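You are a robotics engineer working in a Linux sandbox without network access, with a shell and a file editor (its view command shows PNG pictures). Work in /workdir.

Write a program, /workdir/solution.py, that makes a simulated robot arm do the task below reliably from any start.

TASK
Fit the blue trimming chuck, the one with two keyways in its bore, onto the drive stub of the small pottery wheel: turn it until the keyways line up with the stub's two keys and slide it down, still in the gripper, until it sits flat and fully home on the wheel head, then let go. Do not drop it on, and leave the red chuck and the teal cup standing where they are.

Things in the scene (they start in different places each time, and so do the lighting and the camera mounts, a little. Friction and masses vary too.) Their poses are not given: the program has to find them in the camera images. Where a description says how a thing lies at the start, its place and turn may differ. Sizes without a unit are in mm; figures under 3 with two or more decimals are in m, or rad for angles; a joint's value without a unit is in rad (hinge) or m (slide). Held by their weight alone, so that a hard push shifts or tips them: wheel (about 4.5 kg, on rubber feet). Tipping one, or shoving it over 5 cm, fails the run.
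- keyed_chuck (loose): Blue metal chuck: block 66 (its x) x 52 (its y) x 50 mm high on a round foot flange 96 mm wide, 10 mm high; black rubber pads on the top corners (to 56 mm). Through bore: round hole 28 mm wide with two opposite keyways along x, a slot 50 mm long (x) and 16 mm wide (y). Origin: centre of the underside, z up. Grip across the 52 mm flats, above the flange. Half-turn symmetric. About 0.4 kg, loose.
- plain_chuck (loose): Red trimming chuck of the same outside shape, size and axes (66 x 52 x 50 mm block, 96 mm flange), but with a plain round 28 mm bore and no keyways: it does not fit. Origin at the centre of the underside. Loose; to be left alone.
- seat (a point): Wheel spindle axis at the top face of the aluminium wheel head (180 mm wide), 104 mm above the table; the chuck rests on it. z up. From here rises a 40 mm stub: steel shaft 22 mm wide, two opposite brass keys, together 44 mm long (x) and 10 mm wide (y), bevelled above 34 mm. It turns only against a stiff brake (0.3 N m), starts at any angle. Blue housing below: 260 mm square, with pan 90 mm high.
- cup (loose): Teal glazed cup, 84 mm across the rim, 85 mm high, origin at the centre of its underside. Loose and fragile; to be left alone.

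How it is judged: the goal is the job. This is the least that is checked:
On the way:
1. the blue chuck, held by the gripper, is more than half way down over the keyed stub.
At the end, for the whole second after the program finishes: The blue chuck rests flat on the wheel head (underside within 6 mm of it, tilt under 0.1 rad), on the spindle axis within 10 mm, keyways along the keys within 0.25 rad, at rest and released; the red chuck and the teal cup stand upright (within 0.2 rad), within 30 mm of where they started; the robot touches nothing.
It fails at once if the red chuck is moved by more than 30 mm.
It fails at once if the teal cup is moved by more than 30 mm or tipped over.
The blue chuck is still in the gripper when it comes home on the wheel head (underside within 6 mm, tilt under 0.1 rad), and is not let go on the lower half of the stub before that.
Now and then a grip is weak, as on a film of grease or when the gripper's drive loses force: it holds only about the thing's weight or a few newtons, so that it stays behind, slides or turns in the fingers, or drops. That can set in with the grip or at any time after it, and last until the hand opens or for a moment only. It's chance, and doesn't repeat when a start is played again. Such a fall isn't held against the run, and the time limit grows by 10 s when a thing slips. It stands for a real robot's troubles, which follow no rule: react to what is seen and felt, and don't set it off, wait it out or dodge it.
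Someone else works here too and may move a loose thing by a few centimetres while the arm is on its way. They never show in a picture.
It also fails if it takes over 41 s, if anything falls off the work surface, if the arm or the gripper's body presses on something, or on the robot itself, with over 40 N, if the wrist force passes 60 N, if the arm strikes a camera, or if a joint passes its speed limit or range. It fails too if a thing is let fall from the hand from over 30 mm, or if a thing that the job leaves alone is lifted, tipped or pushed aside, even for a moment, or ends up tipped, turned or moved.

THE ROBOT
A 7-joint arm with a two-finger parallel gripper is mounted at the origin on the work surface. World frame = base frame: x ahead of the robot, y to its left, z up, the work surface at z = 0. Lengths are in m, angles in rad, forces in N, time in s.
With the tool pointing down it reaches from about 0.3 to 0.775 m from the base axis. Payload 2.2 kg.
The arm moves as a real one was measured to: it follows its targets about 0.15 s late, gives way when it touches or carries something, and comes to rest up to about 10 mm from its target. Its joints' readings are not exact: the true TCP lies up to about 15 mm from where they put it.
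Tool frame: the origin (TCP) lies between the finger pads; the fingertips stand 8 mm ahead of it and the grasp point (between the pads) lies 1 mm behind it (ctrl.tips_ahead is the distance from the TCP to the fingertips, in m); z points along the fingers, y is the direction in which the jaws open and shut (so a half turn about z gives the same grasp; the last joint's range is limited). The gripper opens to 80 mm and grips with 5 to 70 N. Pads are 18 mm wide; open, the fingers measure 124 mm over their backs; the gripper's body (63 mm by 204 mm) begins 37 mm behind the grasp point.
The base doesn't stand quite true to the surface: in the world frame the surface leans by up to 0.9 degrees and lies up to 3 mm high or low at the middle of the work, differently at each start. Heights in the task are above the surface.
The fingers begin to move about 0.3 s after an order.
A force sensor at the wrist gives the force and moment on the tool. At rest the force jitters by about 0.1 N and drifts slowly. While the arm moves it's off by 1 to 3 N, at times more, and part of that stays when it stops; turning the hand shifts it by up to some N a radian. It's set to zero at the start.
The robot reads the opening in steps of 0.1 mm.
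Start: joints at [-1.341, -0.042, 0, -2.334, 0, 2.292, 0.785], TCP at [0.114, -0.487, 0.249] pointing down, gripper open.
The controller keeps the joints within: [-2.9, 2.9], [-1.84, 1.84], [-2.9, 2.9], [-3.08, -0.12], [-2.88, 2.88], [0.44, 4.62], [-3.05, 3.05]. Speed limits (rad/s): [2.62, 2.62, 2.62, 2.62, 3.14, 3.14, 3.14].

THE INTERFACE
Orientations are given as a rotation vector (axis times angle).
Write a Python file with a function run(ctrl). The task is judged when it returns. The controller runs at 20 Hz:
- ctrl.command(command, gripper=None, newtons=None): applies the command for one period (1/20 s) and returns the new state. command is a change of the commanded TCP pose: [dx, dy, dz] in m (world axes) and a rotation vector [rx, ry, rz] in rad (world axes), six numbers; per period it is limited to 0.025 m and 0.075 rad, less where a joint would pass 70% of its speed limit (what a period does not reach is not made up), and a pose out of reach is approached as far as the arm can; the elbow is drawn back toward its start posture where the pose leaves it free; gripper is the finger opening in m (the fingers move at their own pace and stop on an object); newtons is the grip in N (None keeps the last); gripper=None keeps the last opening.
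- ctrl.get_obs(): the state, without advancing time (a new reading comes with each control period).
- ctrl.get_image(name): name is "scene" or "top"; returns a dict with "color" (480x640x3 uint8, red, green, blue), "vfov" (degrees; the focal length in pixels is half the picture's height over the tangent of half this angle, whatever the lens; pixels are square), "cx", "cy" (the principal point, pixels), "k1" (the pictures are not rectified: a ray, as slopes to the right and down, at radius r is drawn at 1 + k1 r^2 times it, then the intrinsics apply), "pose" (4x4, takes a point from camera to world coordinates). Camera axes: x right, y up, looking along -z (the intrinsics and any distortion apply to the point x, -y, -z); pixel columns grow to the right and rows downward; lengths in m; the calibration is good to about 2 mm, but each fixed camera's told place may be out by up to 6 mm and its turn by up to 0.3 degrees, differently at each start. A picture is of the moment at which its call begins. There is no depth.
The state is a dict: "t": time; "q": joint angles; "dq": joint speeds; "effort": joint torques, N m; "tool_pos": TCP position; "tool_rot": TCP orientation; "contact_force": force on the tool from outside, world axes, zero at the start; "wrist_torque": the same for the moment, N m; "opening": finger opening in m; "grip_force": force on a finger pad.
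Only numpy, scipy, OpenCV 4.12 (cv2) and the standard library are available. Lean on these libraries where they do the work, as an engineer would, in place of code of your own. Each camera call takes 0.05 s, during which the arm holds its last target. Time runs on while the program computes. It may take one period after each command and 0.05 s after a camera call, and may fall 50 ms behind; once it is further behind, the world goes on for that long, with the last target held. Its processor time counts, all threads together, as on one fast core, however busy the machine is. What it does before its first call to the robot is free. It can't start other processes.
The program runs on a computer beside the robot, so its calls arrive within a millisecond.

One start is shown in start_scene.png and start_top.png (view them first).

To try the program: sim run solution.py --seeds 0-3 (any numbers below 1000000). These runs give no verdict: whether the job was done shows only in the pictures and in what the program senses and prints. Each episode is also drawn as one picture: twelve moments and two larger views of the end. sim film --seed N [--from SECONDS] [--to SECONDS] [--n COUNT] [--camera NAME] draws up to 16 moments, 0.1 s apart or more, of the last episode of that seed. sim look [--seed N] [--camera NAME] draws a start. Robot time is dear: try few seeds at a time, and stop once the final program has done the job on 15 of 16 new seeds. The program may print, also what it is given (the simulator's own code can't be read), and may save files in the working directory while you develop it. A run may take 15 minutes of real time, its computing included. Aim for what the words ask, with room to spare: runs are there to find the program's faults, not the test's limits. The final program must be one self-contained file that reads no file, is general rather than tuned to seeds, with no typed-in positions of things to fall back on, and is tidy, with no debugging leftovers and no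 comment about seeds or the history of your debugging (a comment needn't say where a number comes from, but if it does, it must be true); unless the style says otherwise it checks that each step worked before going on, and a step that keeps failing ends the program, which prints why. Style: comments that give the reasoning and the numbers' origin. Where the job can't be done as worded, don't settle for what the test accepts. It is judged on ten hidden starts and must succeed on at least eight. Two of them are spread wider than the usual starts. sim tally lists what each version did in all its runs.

View /workdir/start_scene.png

View /workdir/start_top.png

```bash
cd /workdir; ls -la; sim --help; nproc; python3 -V
```

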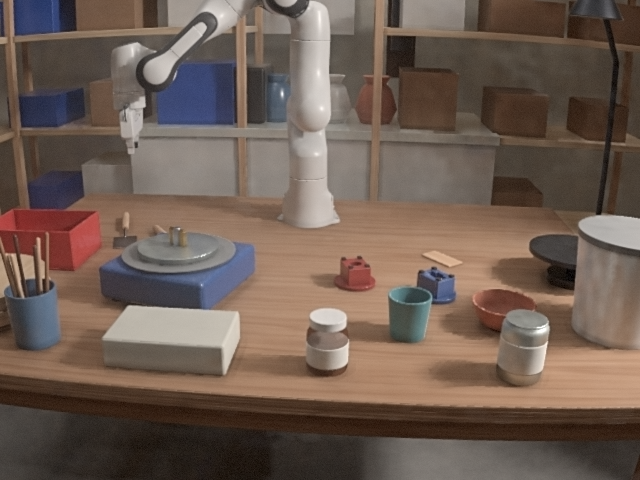

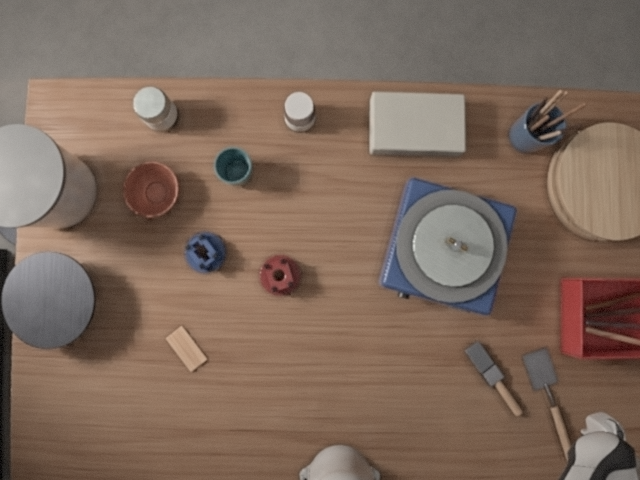

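```text
total 788
drwxr-xr-x  3 agent agent   4096 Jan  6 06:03 .
drwxr-xr-x 23 root  root    4096 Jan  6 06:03 ..
drwxr-xr-x  2 agent agent   4096 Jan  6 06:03 pics
-rw-r--r--  1 agent agent 393735 Jan  1  1970 start_scene.png
-rw-r--r--  1 agent agent 395966 Jan  1  1970 start_top.png
usage: sim [-h] {run,look,film,tally} ...

positional arguments:
  {run,look,film,tally}

options:
  -h, --help            show this help message and exit
4
Python 3.13.15
```

```bash
cd /workdir; sim run --help; sim look --help; sim film --help; ls pics; mkdir -p d; cat > grab.py <<'E'
import numpy as np, pickle, time, os
def run(ctrl):
    o=ctrl.get_obs(); print(o, ctrl.tips_ahead, [a for a in dir(ctrl) if a[0]!='_'])
    ims={n:[ctrl.get_image(n) for i in range(4)] for n in ('top','scene')}
    for n in ims: print({k:v for k,v in ims[n][0].items() if k!='color'})
    print(ctrl.get_obs()['t'])
    pickle.dump(ims,open('d/g%d.pkl'%time.time_ns(),'wb'))
E
sim run grab.py --seeds 0-1; ls d pics
```

```text
usage: sim run [-h] [--seeds SEEDS] [--film] program

positional arguments:
  program

options:
  -h, --help     show this help message and exit
  --seeds SEEDS
  --film
usage: sim look [-h] [--seed SEED] [--camera CAMERA]

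options:
  -h, --help       show this help message and exit
  --seed SEED
  --camera CAMERA
usage: sim film [-h] [--seed SEED] [--from START] [--to STOP] [--n N]
                [--camera CAMERA]

options:
  -h, --help       show this help message and exit
  --seed SEED
  --from START
  --to STOP
  --n N
  --camera CAMERA
seed 0: ran (1.7 s)
  peaks (forces smoothed over 0.04 s; joint_speed as a share of its limit): {'wrist_N': 0.07, 'joint_speed': 0.0}
  printed:
    {'t': 0.0, 'q': array([-1.34110934e+00, -4.24163764e-02,  1.67317462e-04, -2.33641977e+00,
           -4.30820090e-08,  2.29234886e+00,  7.85417359e-01]), 'dq': array([-1.34466608e-03, -3.20908221e-05, -1.26624172e-03, -9.94999913e-06,
            4.63759460e-04,  1.20224142e-03,  1.60240791e-04]), 'effort': array([ -0.0654375 , -26.8514361 ,  -0.09023955,  21.17362869,
             0.46868279,   2.39663137,   0.04894667]), 'tool_pos': array([ 0.11372452, -0.48602662,  0.24858969]), 'tool_rot': array([-2.46070760e+00,  1.95143412e+00,  2.04264437e-03]), 'contact_force': array([0., 0., 0.]), 'wrist_torque': array([-0.00266473, -0.00172365, -0.00400818]), 'grip_force': 0.0, 'opening': 0.08054599999999999} 0.008 ['MotionError', 'command', 'get_image', 'get_obs', 'tips_ahead']
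    {'vfov': 49.08599392505093, 'cx': 321.33117865131123, 'cy': 240.60039312374968, 'k1': -0.09859532208239082, 'pose': array([[-0.00735275,  0.99696727, -0.07747389,  0.47659576],
           [-0.99995373, -0.00781103, -0.00561391,  0.03450318],
           [-0.00620203,  0.07742903,  0.99697858,  1.22775657],
           [ 0.        ,  0.        ,  0.        ,  1.        ]])}
    {'vfov': 40.97379485615793, 'cx': 309.80554715962336, 'cy': 250.26398345417383, 'k1': -0.2203225496370906, 'pose': array([[-0.08956507, -0.37703164,  0.92185966,  1.7983243 ],
           [ 0.99585945, -0.04835939,  0.07697615,  0.16125453],
           [ 0.01555813,  0.92493703,  0.37980184,  0.59963662],
           [ 0.        ,  0.        ,  0.        ,  1.        ]])}
    0.4
seed 1: ran (1.7 s)
  peaks (forces smoothed over 0.04 s; joint_speed as a share of its limit): {'wrist_N': 0.06, 'joint_speed': 0.0}
  printed:
    {'t': 0.0, 'q': array([-1.34109789e+00, -4.24089155e-02,  1.01963846e-04, -2.33643423e+00,
            3.05223315e-06,  2.29238053e+00,  7.85395345e-01]), 'dq': array([-1.16757141e-03, -8.89962968e-05,  1.63635932e-03,  1.12544724e-03,
            7.44385076e-04,  8.44550619e-04,  6.35495380e-04]), 'effort': array([  0.32935109, -26.97671513,   0.31790186,  21.11838462,
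             0.47003162,   2.38866269,   0.04805687]), 'tool_pos': array([ 0.11369893, -0.48603284,  0.24858252]), 'tool_rot': array([-2.46067613e+00,  1.95147706e+00,  2.02562397e-03]), 'contact_force': array([0., 0., 0.]), 'wrist_torque': array([ 0.00395531, -0.00904958,  0.00267741]), 'grip_force': 0.0, 'opening': 0.08054599999999999} 0.008 ['MotionError', 'command', 'get_image', 'get_obs', 'tips_ahead']
    {'vfov': 49.08599392505093, 'cx': 321.33117865131123, 'cy': 240.60039312374968, 'k1': -0.09859532208239082, 'pose': array([[-2.01515091e-02,  9.96971224e-01, -7.51152116e-02,
             4.74263150e-01],
           [-9.99795987e-01, -2.01981413e-02,  1.38883719e-04,
             5.63519575e-02],
           [-1.37872459e-03,  7.51026858e-02,  9.97174852e-01,
             1.24722748e+00],
           [ 0.00000000e+00,  0.00000000e+00,  0.00000000e+00,
             1.00000000e+00]])}
    {'vfov': 40.97379485615793, 'cx': 309.80554715962336, 'cy': 250.26398345417383, 'k1': -0.2203225496370906, 'pose': array([[-0.06698329, -0.34805418,  0.93507835,  1.80778234],
           [ 0.99771429, -0.03173723,  0.05965693,  0.14529619],
           [ 0.00891295,  0.93693705,  0.34938449,  0.54228305],
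           [ 0.        ,  0.        ,  0.        ,  1.        ]])}
    0.4
2 run
d:
g1799215458362919012.pkl
g1799215458785492814.pkl

pics:
```

```bash
cd /workdir; cat > grab.py <<'E'
import numpy as np, pickle, time, os
def run(ctrl):
    ims={n:[ctrl.get_image(n) for i in range(4)] for n in ('top','scene')}
    pickle.dump(ims,open('d/g%d.pkl'%time.time_ns(),'wb'))
E
sim run grab.py --seeds 2-11 | tail -3; cat > v.py <<'E'
import pickle,glob,cv2,numpy as np
F=sorted(glob.glob('d/g*.pkl'))
D=[pickle.load(open(f,'rb')) for f in F]
for n in('top','scene'):
    ims=[d[n][0]['color'][:,:,::-1] for d in D]
    cv2.imwrite('m_%s.png'%n,np.vstack([np.hstack(ims[i*3:i*3+3]) for i in range(4)]))
a=D[0]['top']; print(np.std(a[0]['color'].astype(float)-a[1]['color'])/1.41)
E
python3 v.py
```

View /workdir/m_top.png

View /workdir/m_scene.png

```text
seed 11: ran (1.7 s)
  peaks (forces smoothed over 0.04 s; joint_speed as a share of its limit): {'wrist_N': 0.05, 'joint_speed': 0.0}
10 run
2.03504338340714
```

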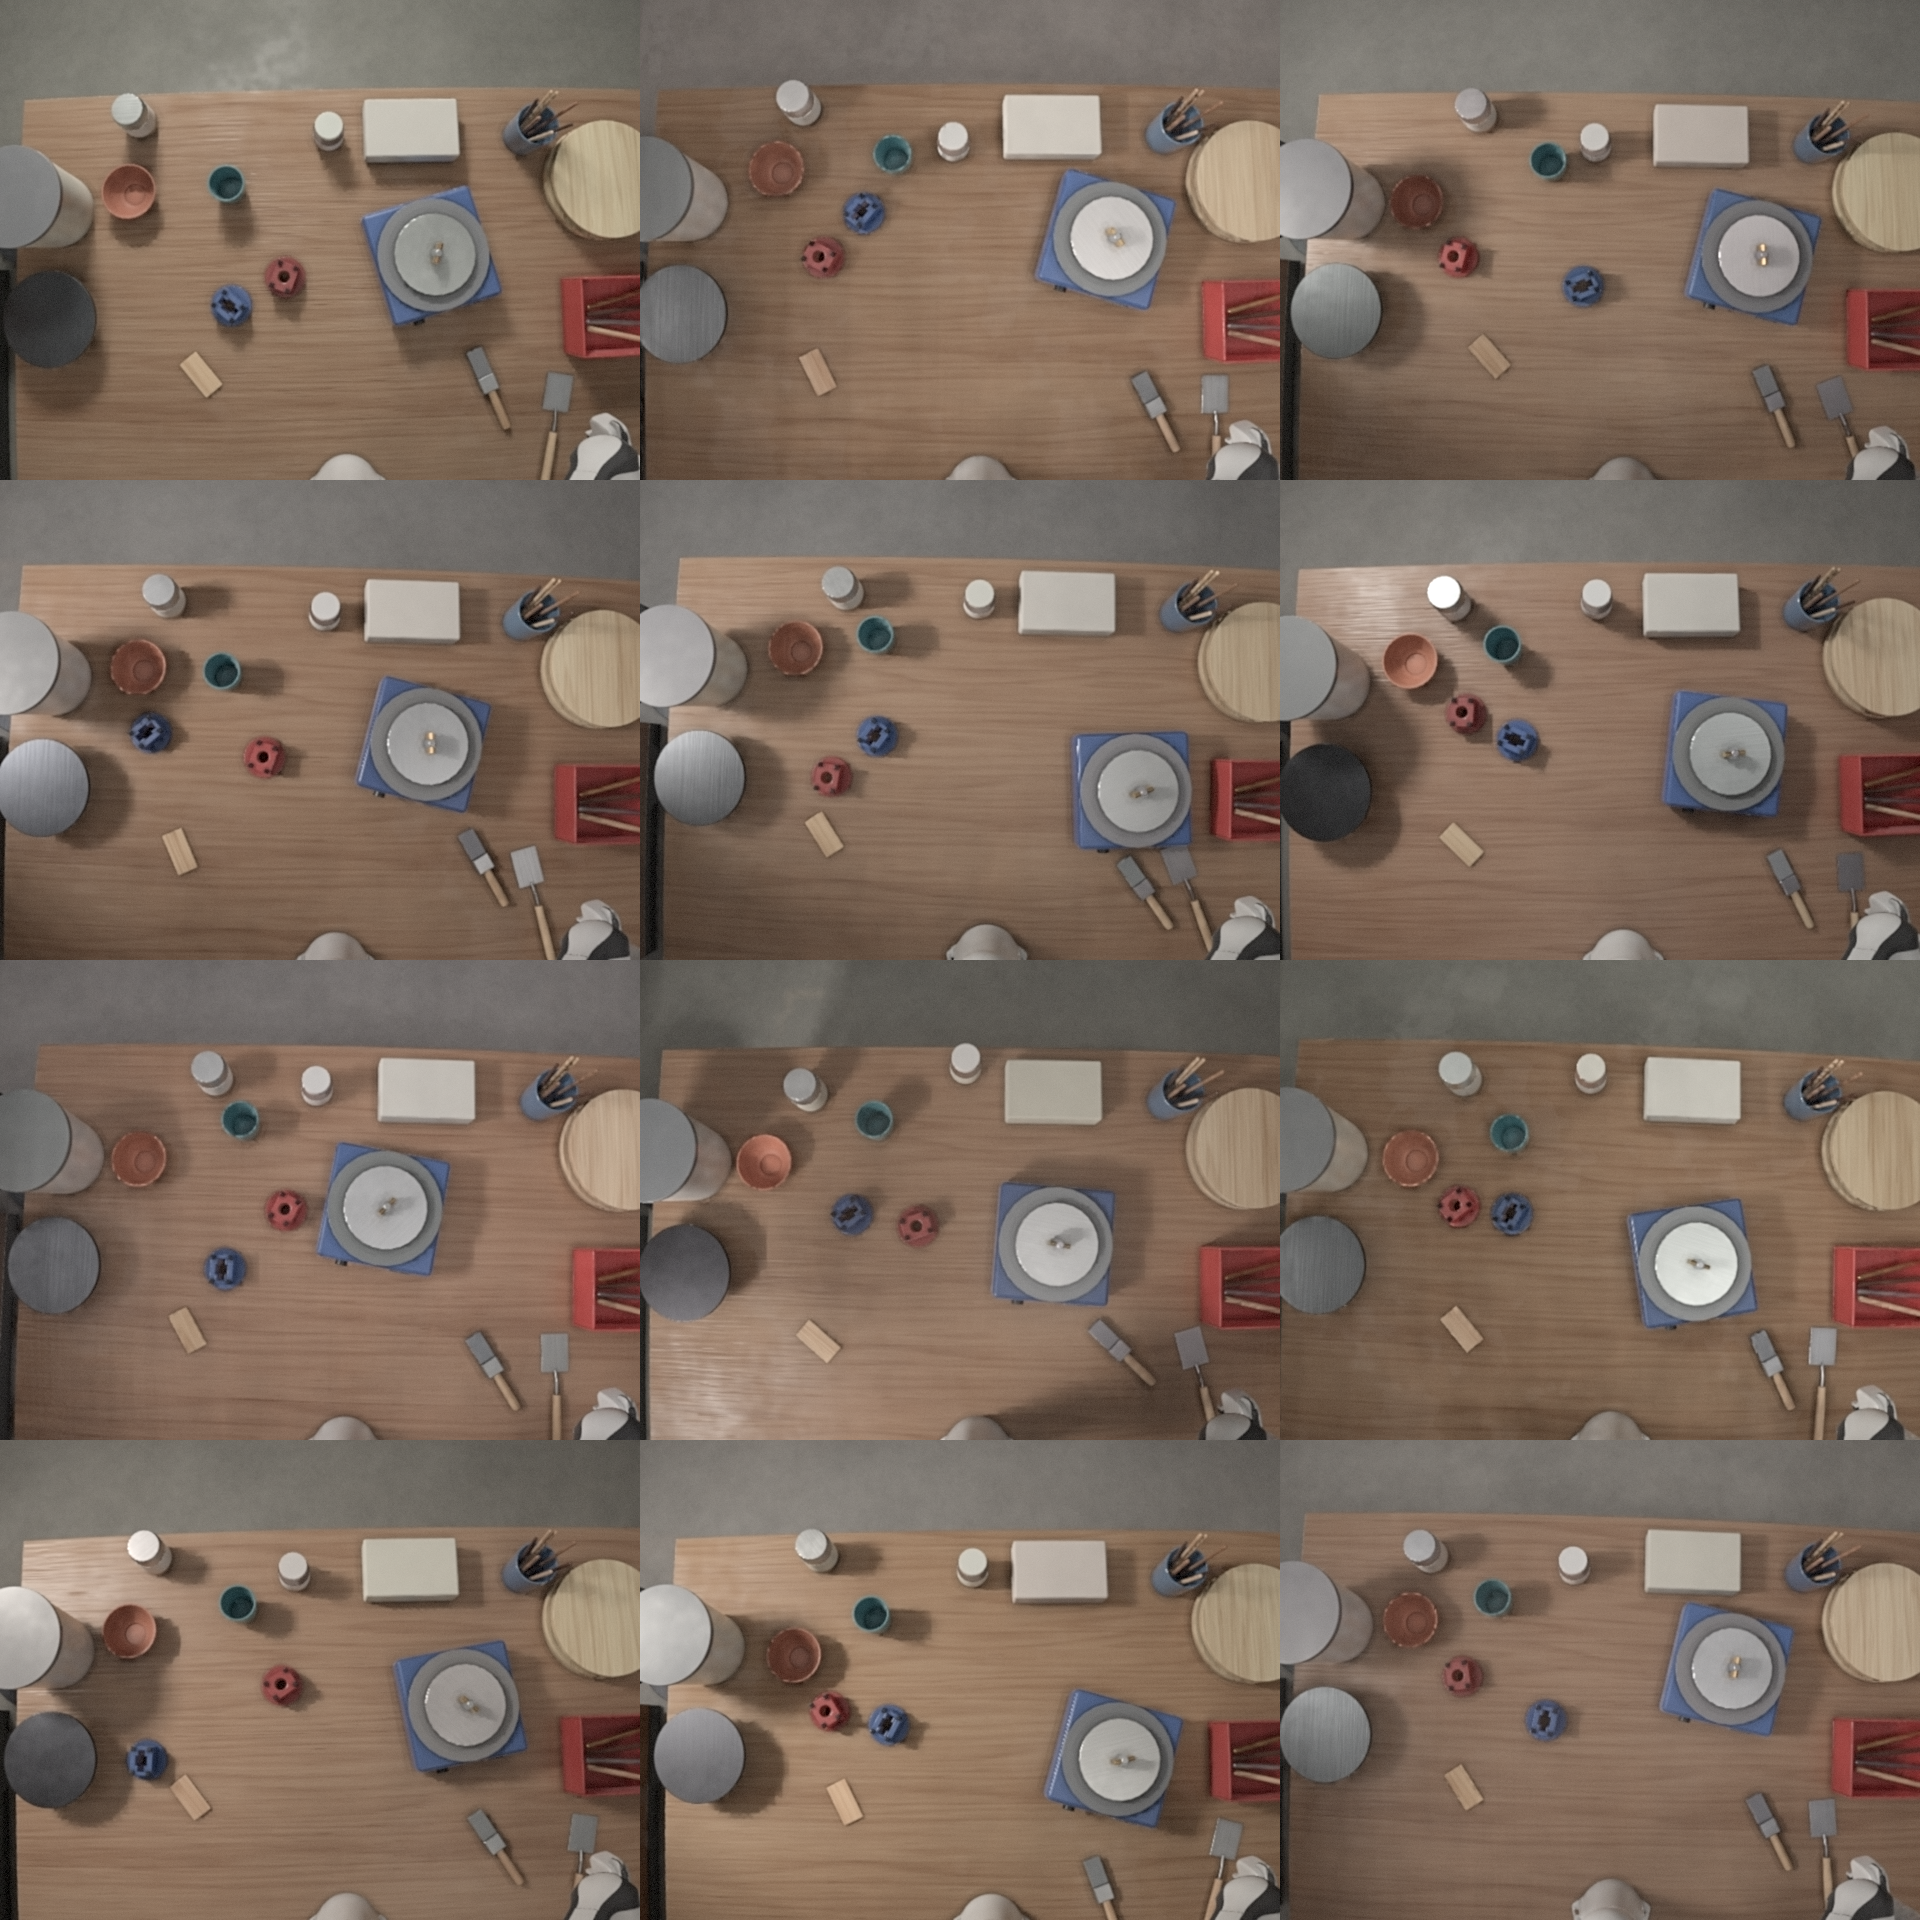

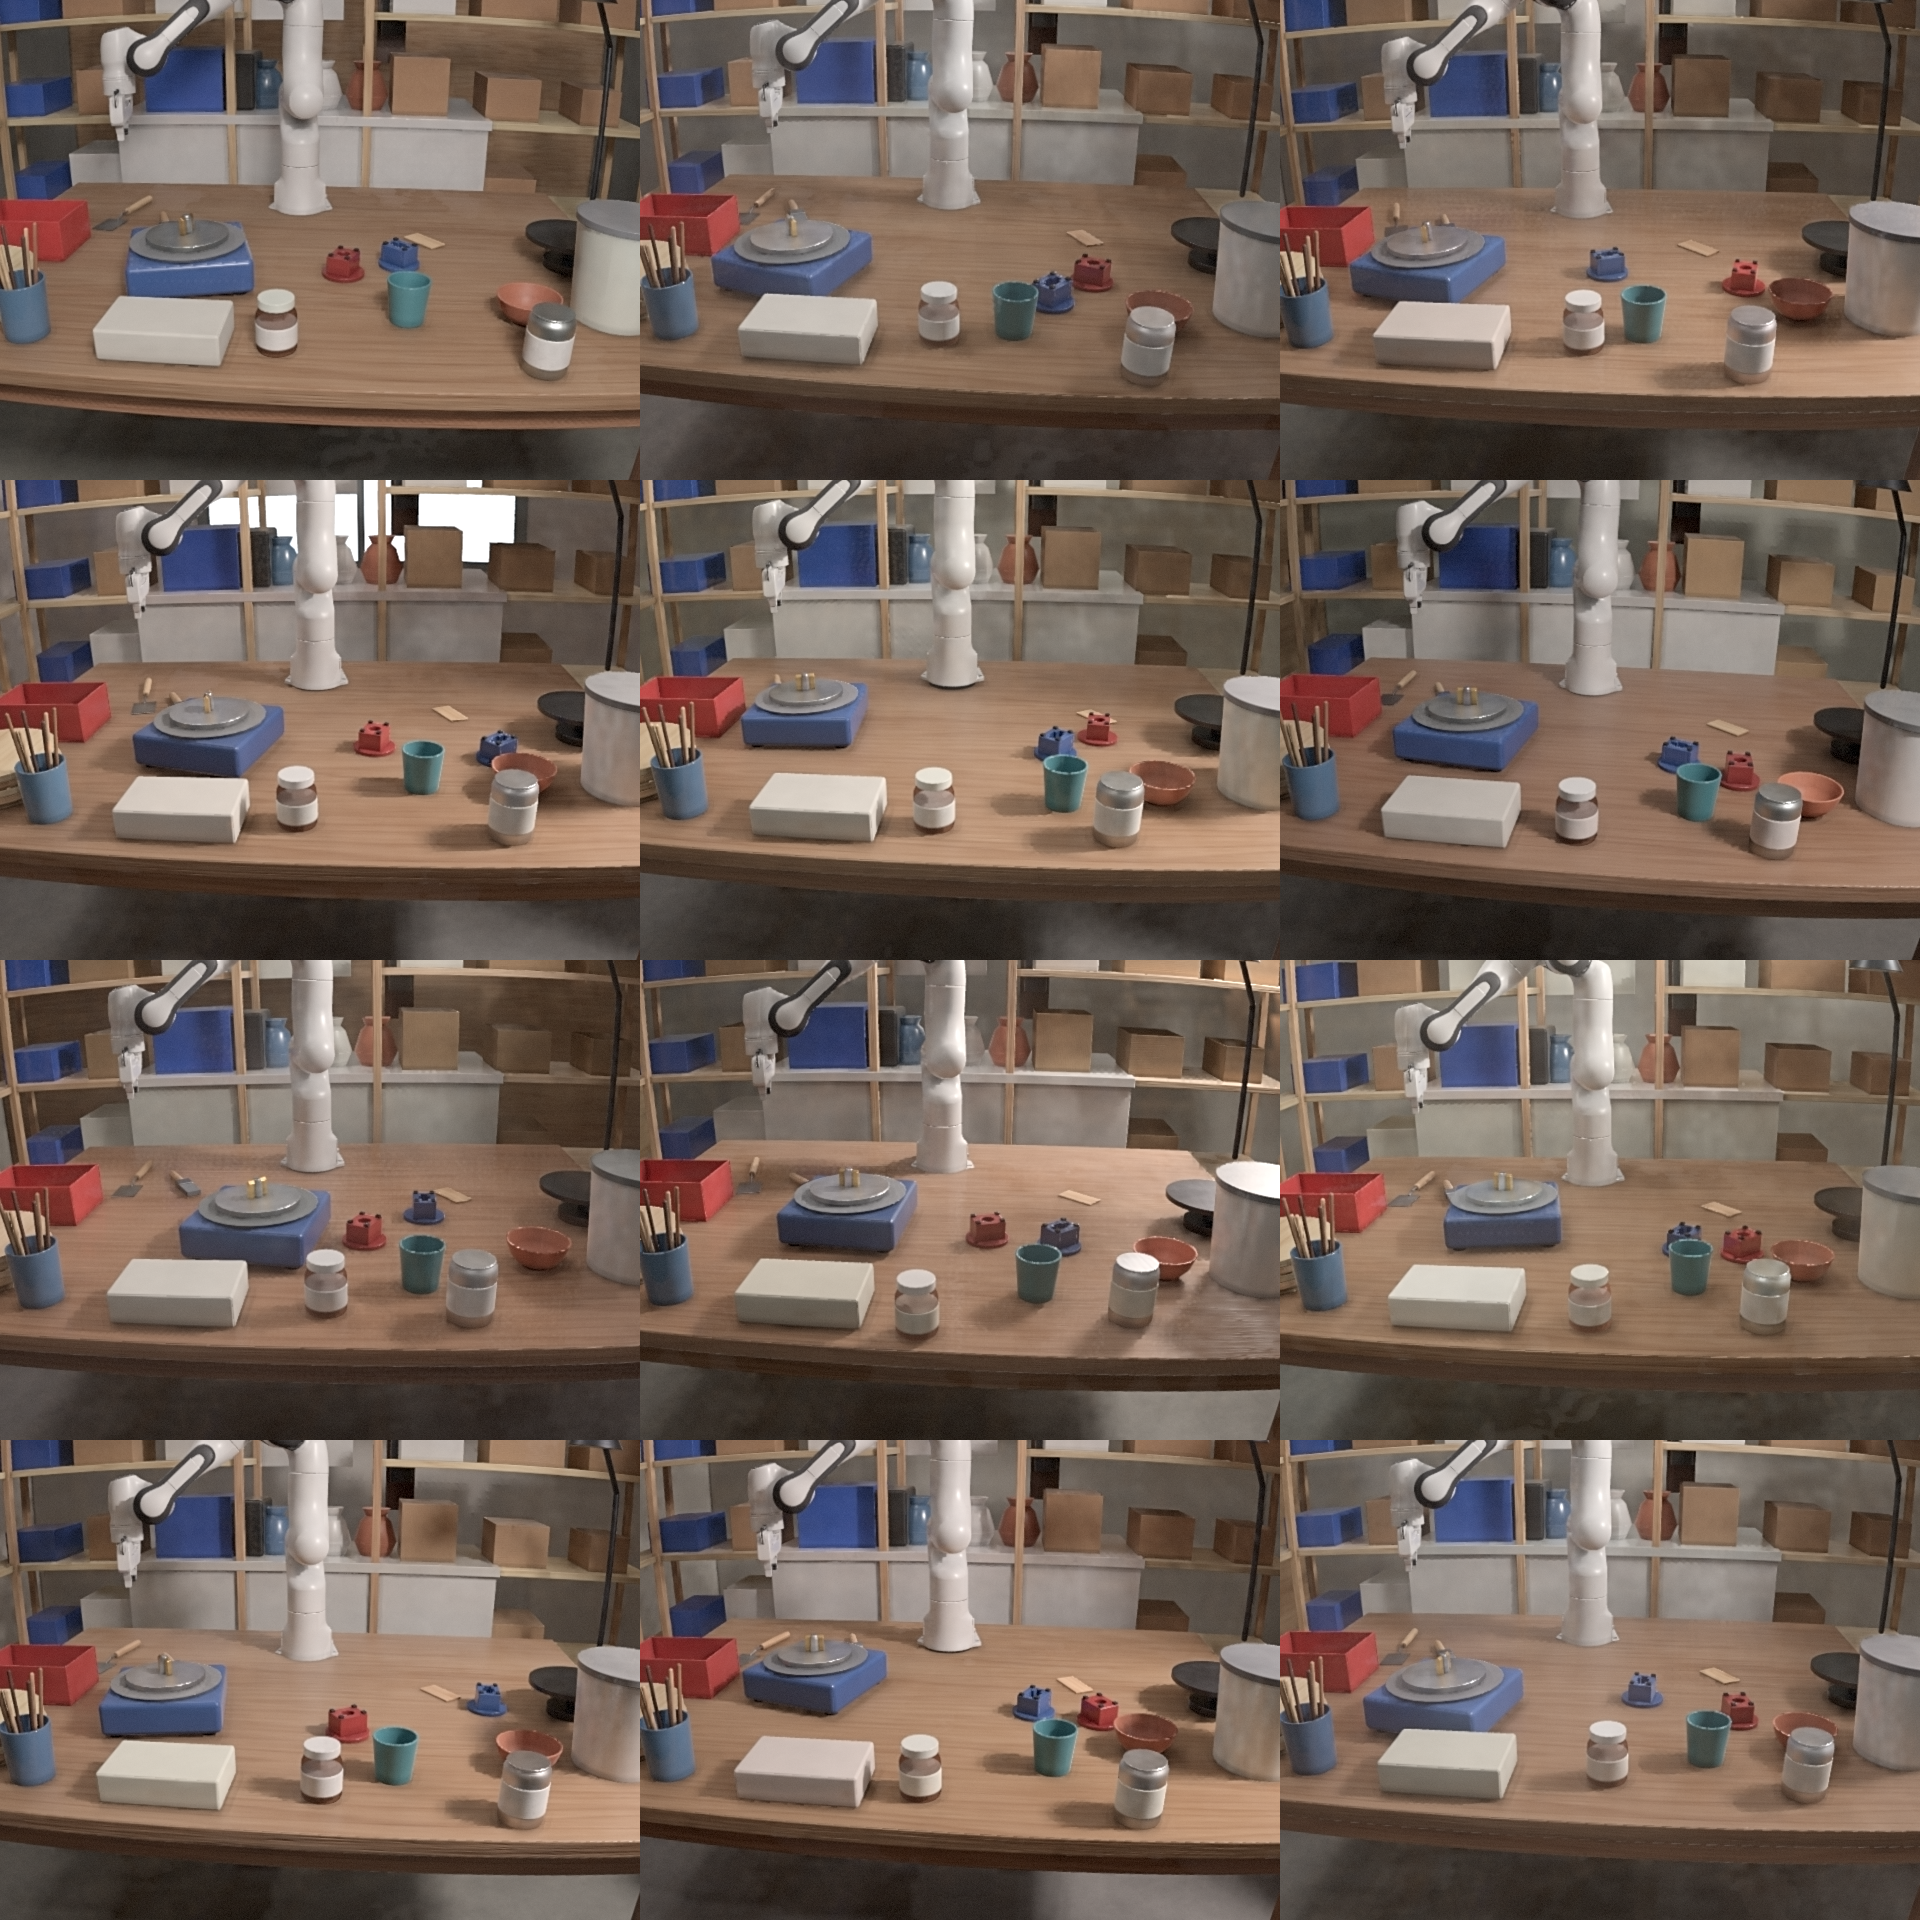

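```bash
cd /workdir; cat > v2.py <<'E'
import pickle,glob,cv2,numpy as np
F=sorted(glob.glob('d/g*.pkl'))
D=[pickle.load(open(f,'rb')) for f in F]
ch=[(231,305),(224,213),(303,286),(151,253),(237,256),(237,260),(224,308),(212,253),(231,253),(146,319),(249,285),(266,280)]
st=[(437,253),(476,237),(482,253),(430,262),(502,311),(454,274),(387,246),(420,283),(418,303),(470,263),(483,319),(455,226)]
ss=[(186,226),(153,230),(146,235),(208,223),(165,203),(187,217),(257,228),(209,218),(225,222),(166,225),(174,203),(163,222)]
cs=[(398,253),(414,293),(328,263),(498,266),(416,263),(399,273),(424,246),(419,277),(403,278),(488,259),(394,261),(362,249)]
def cr(im,p,r,s):
    return cv2.resize(im[p[1]-r:p[1]+r,p[0]-r:p[0]+r],(s,s),interpolation=cv2.INTER_CUBIC)
rows=[]
for i,d in enumerate(D):
    t=np.mean([x['color'][:,:,::-1] for x in d['top']],0).astype('uint8');s=np.mean([x['color'][:,:,::-1] for x in d['scene']],0).astype('uint8')
    rows.append(np.hstack([cr(t,ch[i],26,240),cr(t,st[i],20,240),cr(s,ss[i],24,240),cr(s,cs[i],28,240)]))
cv2.imwrite('z.png',np.hstack([np.vstack(rows[:6]),np.vstack(rows[6:])]))
E
python3 v2.py
```

View /workdir/z.png

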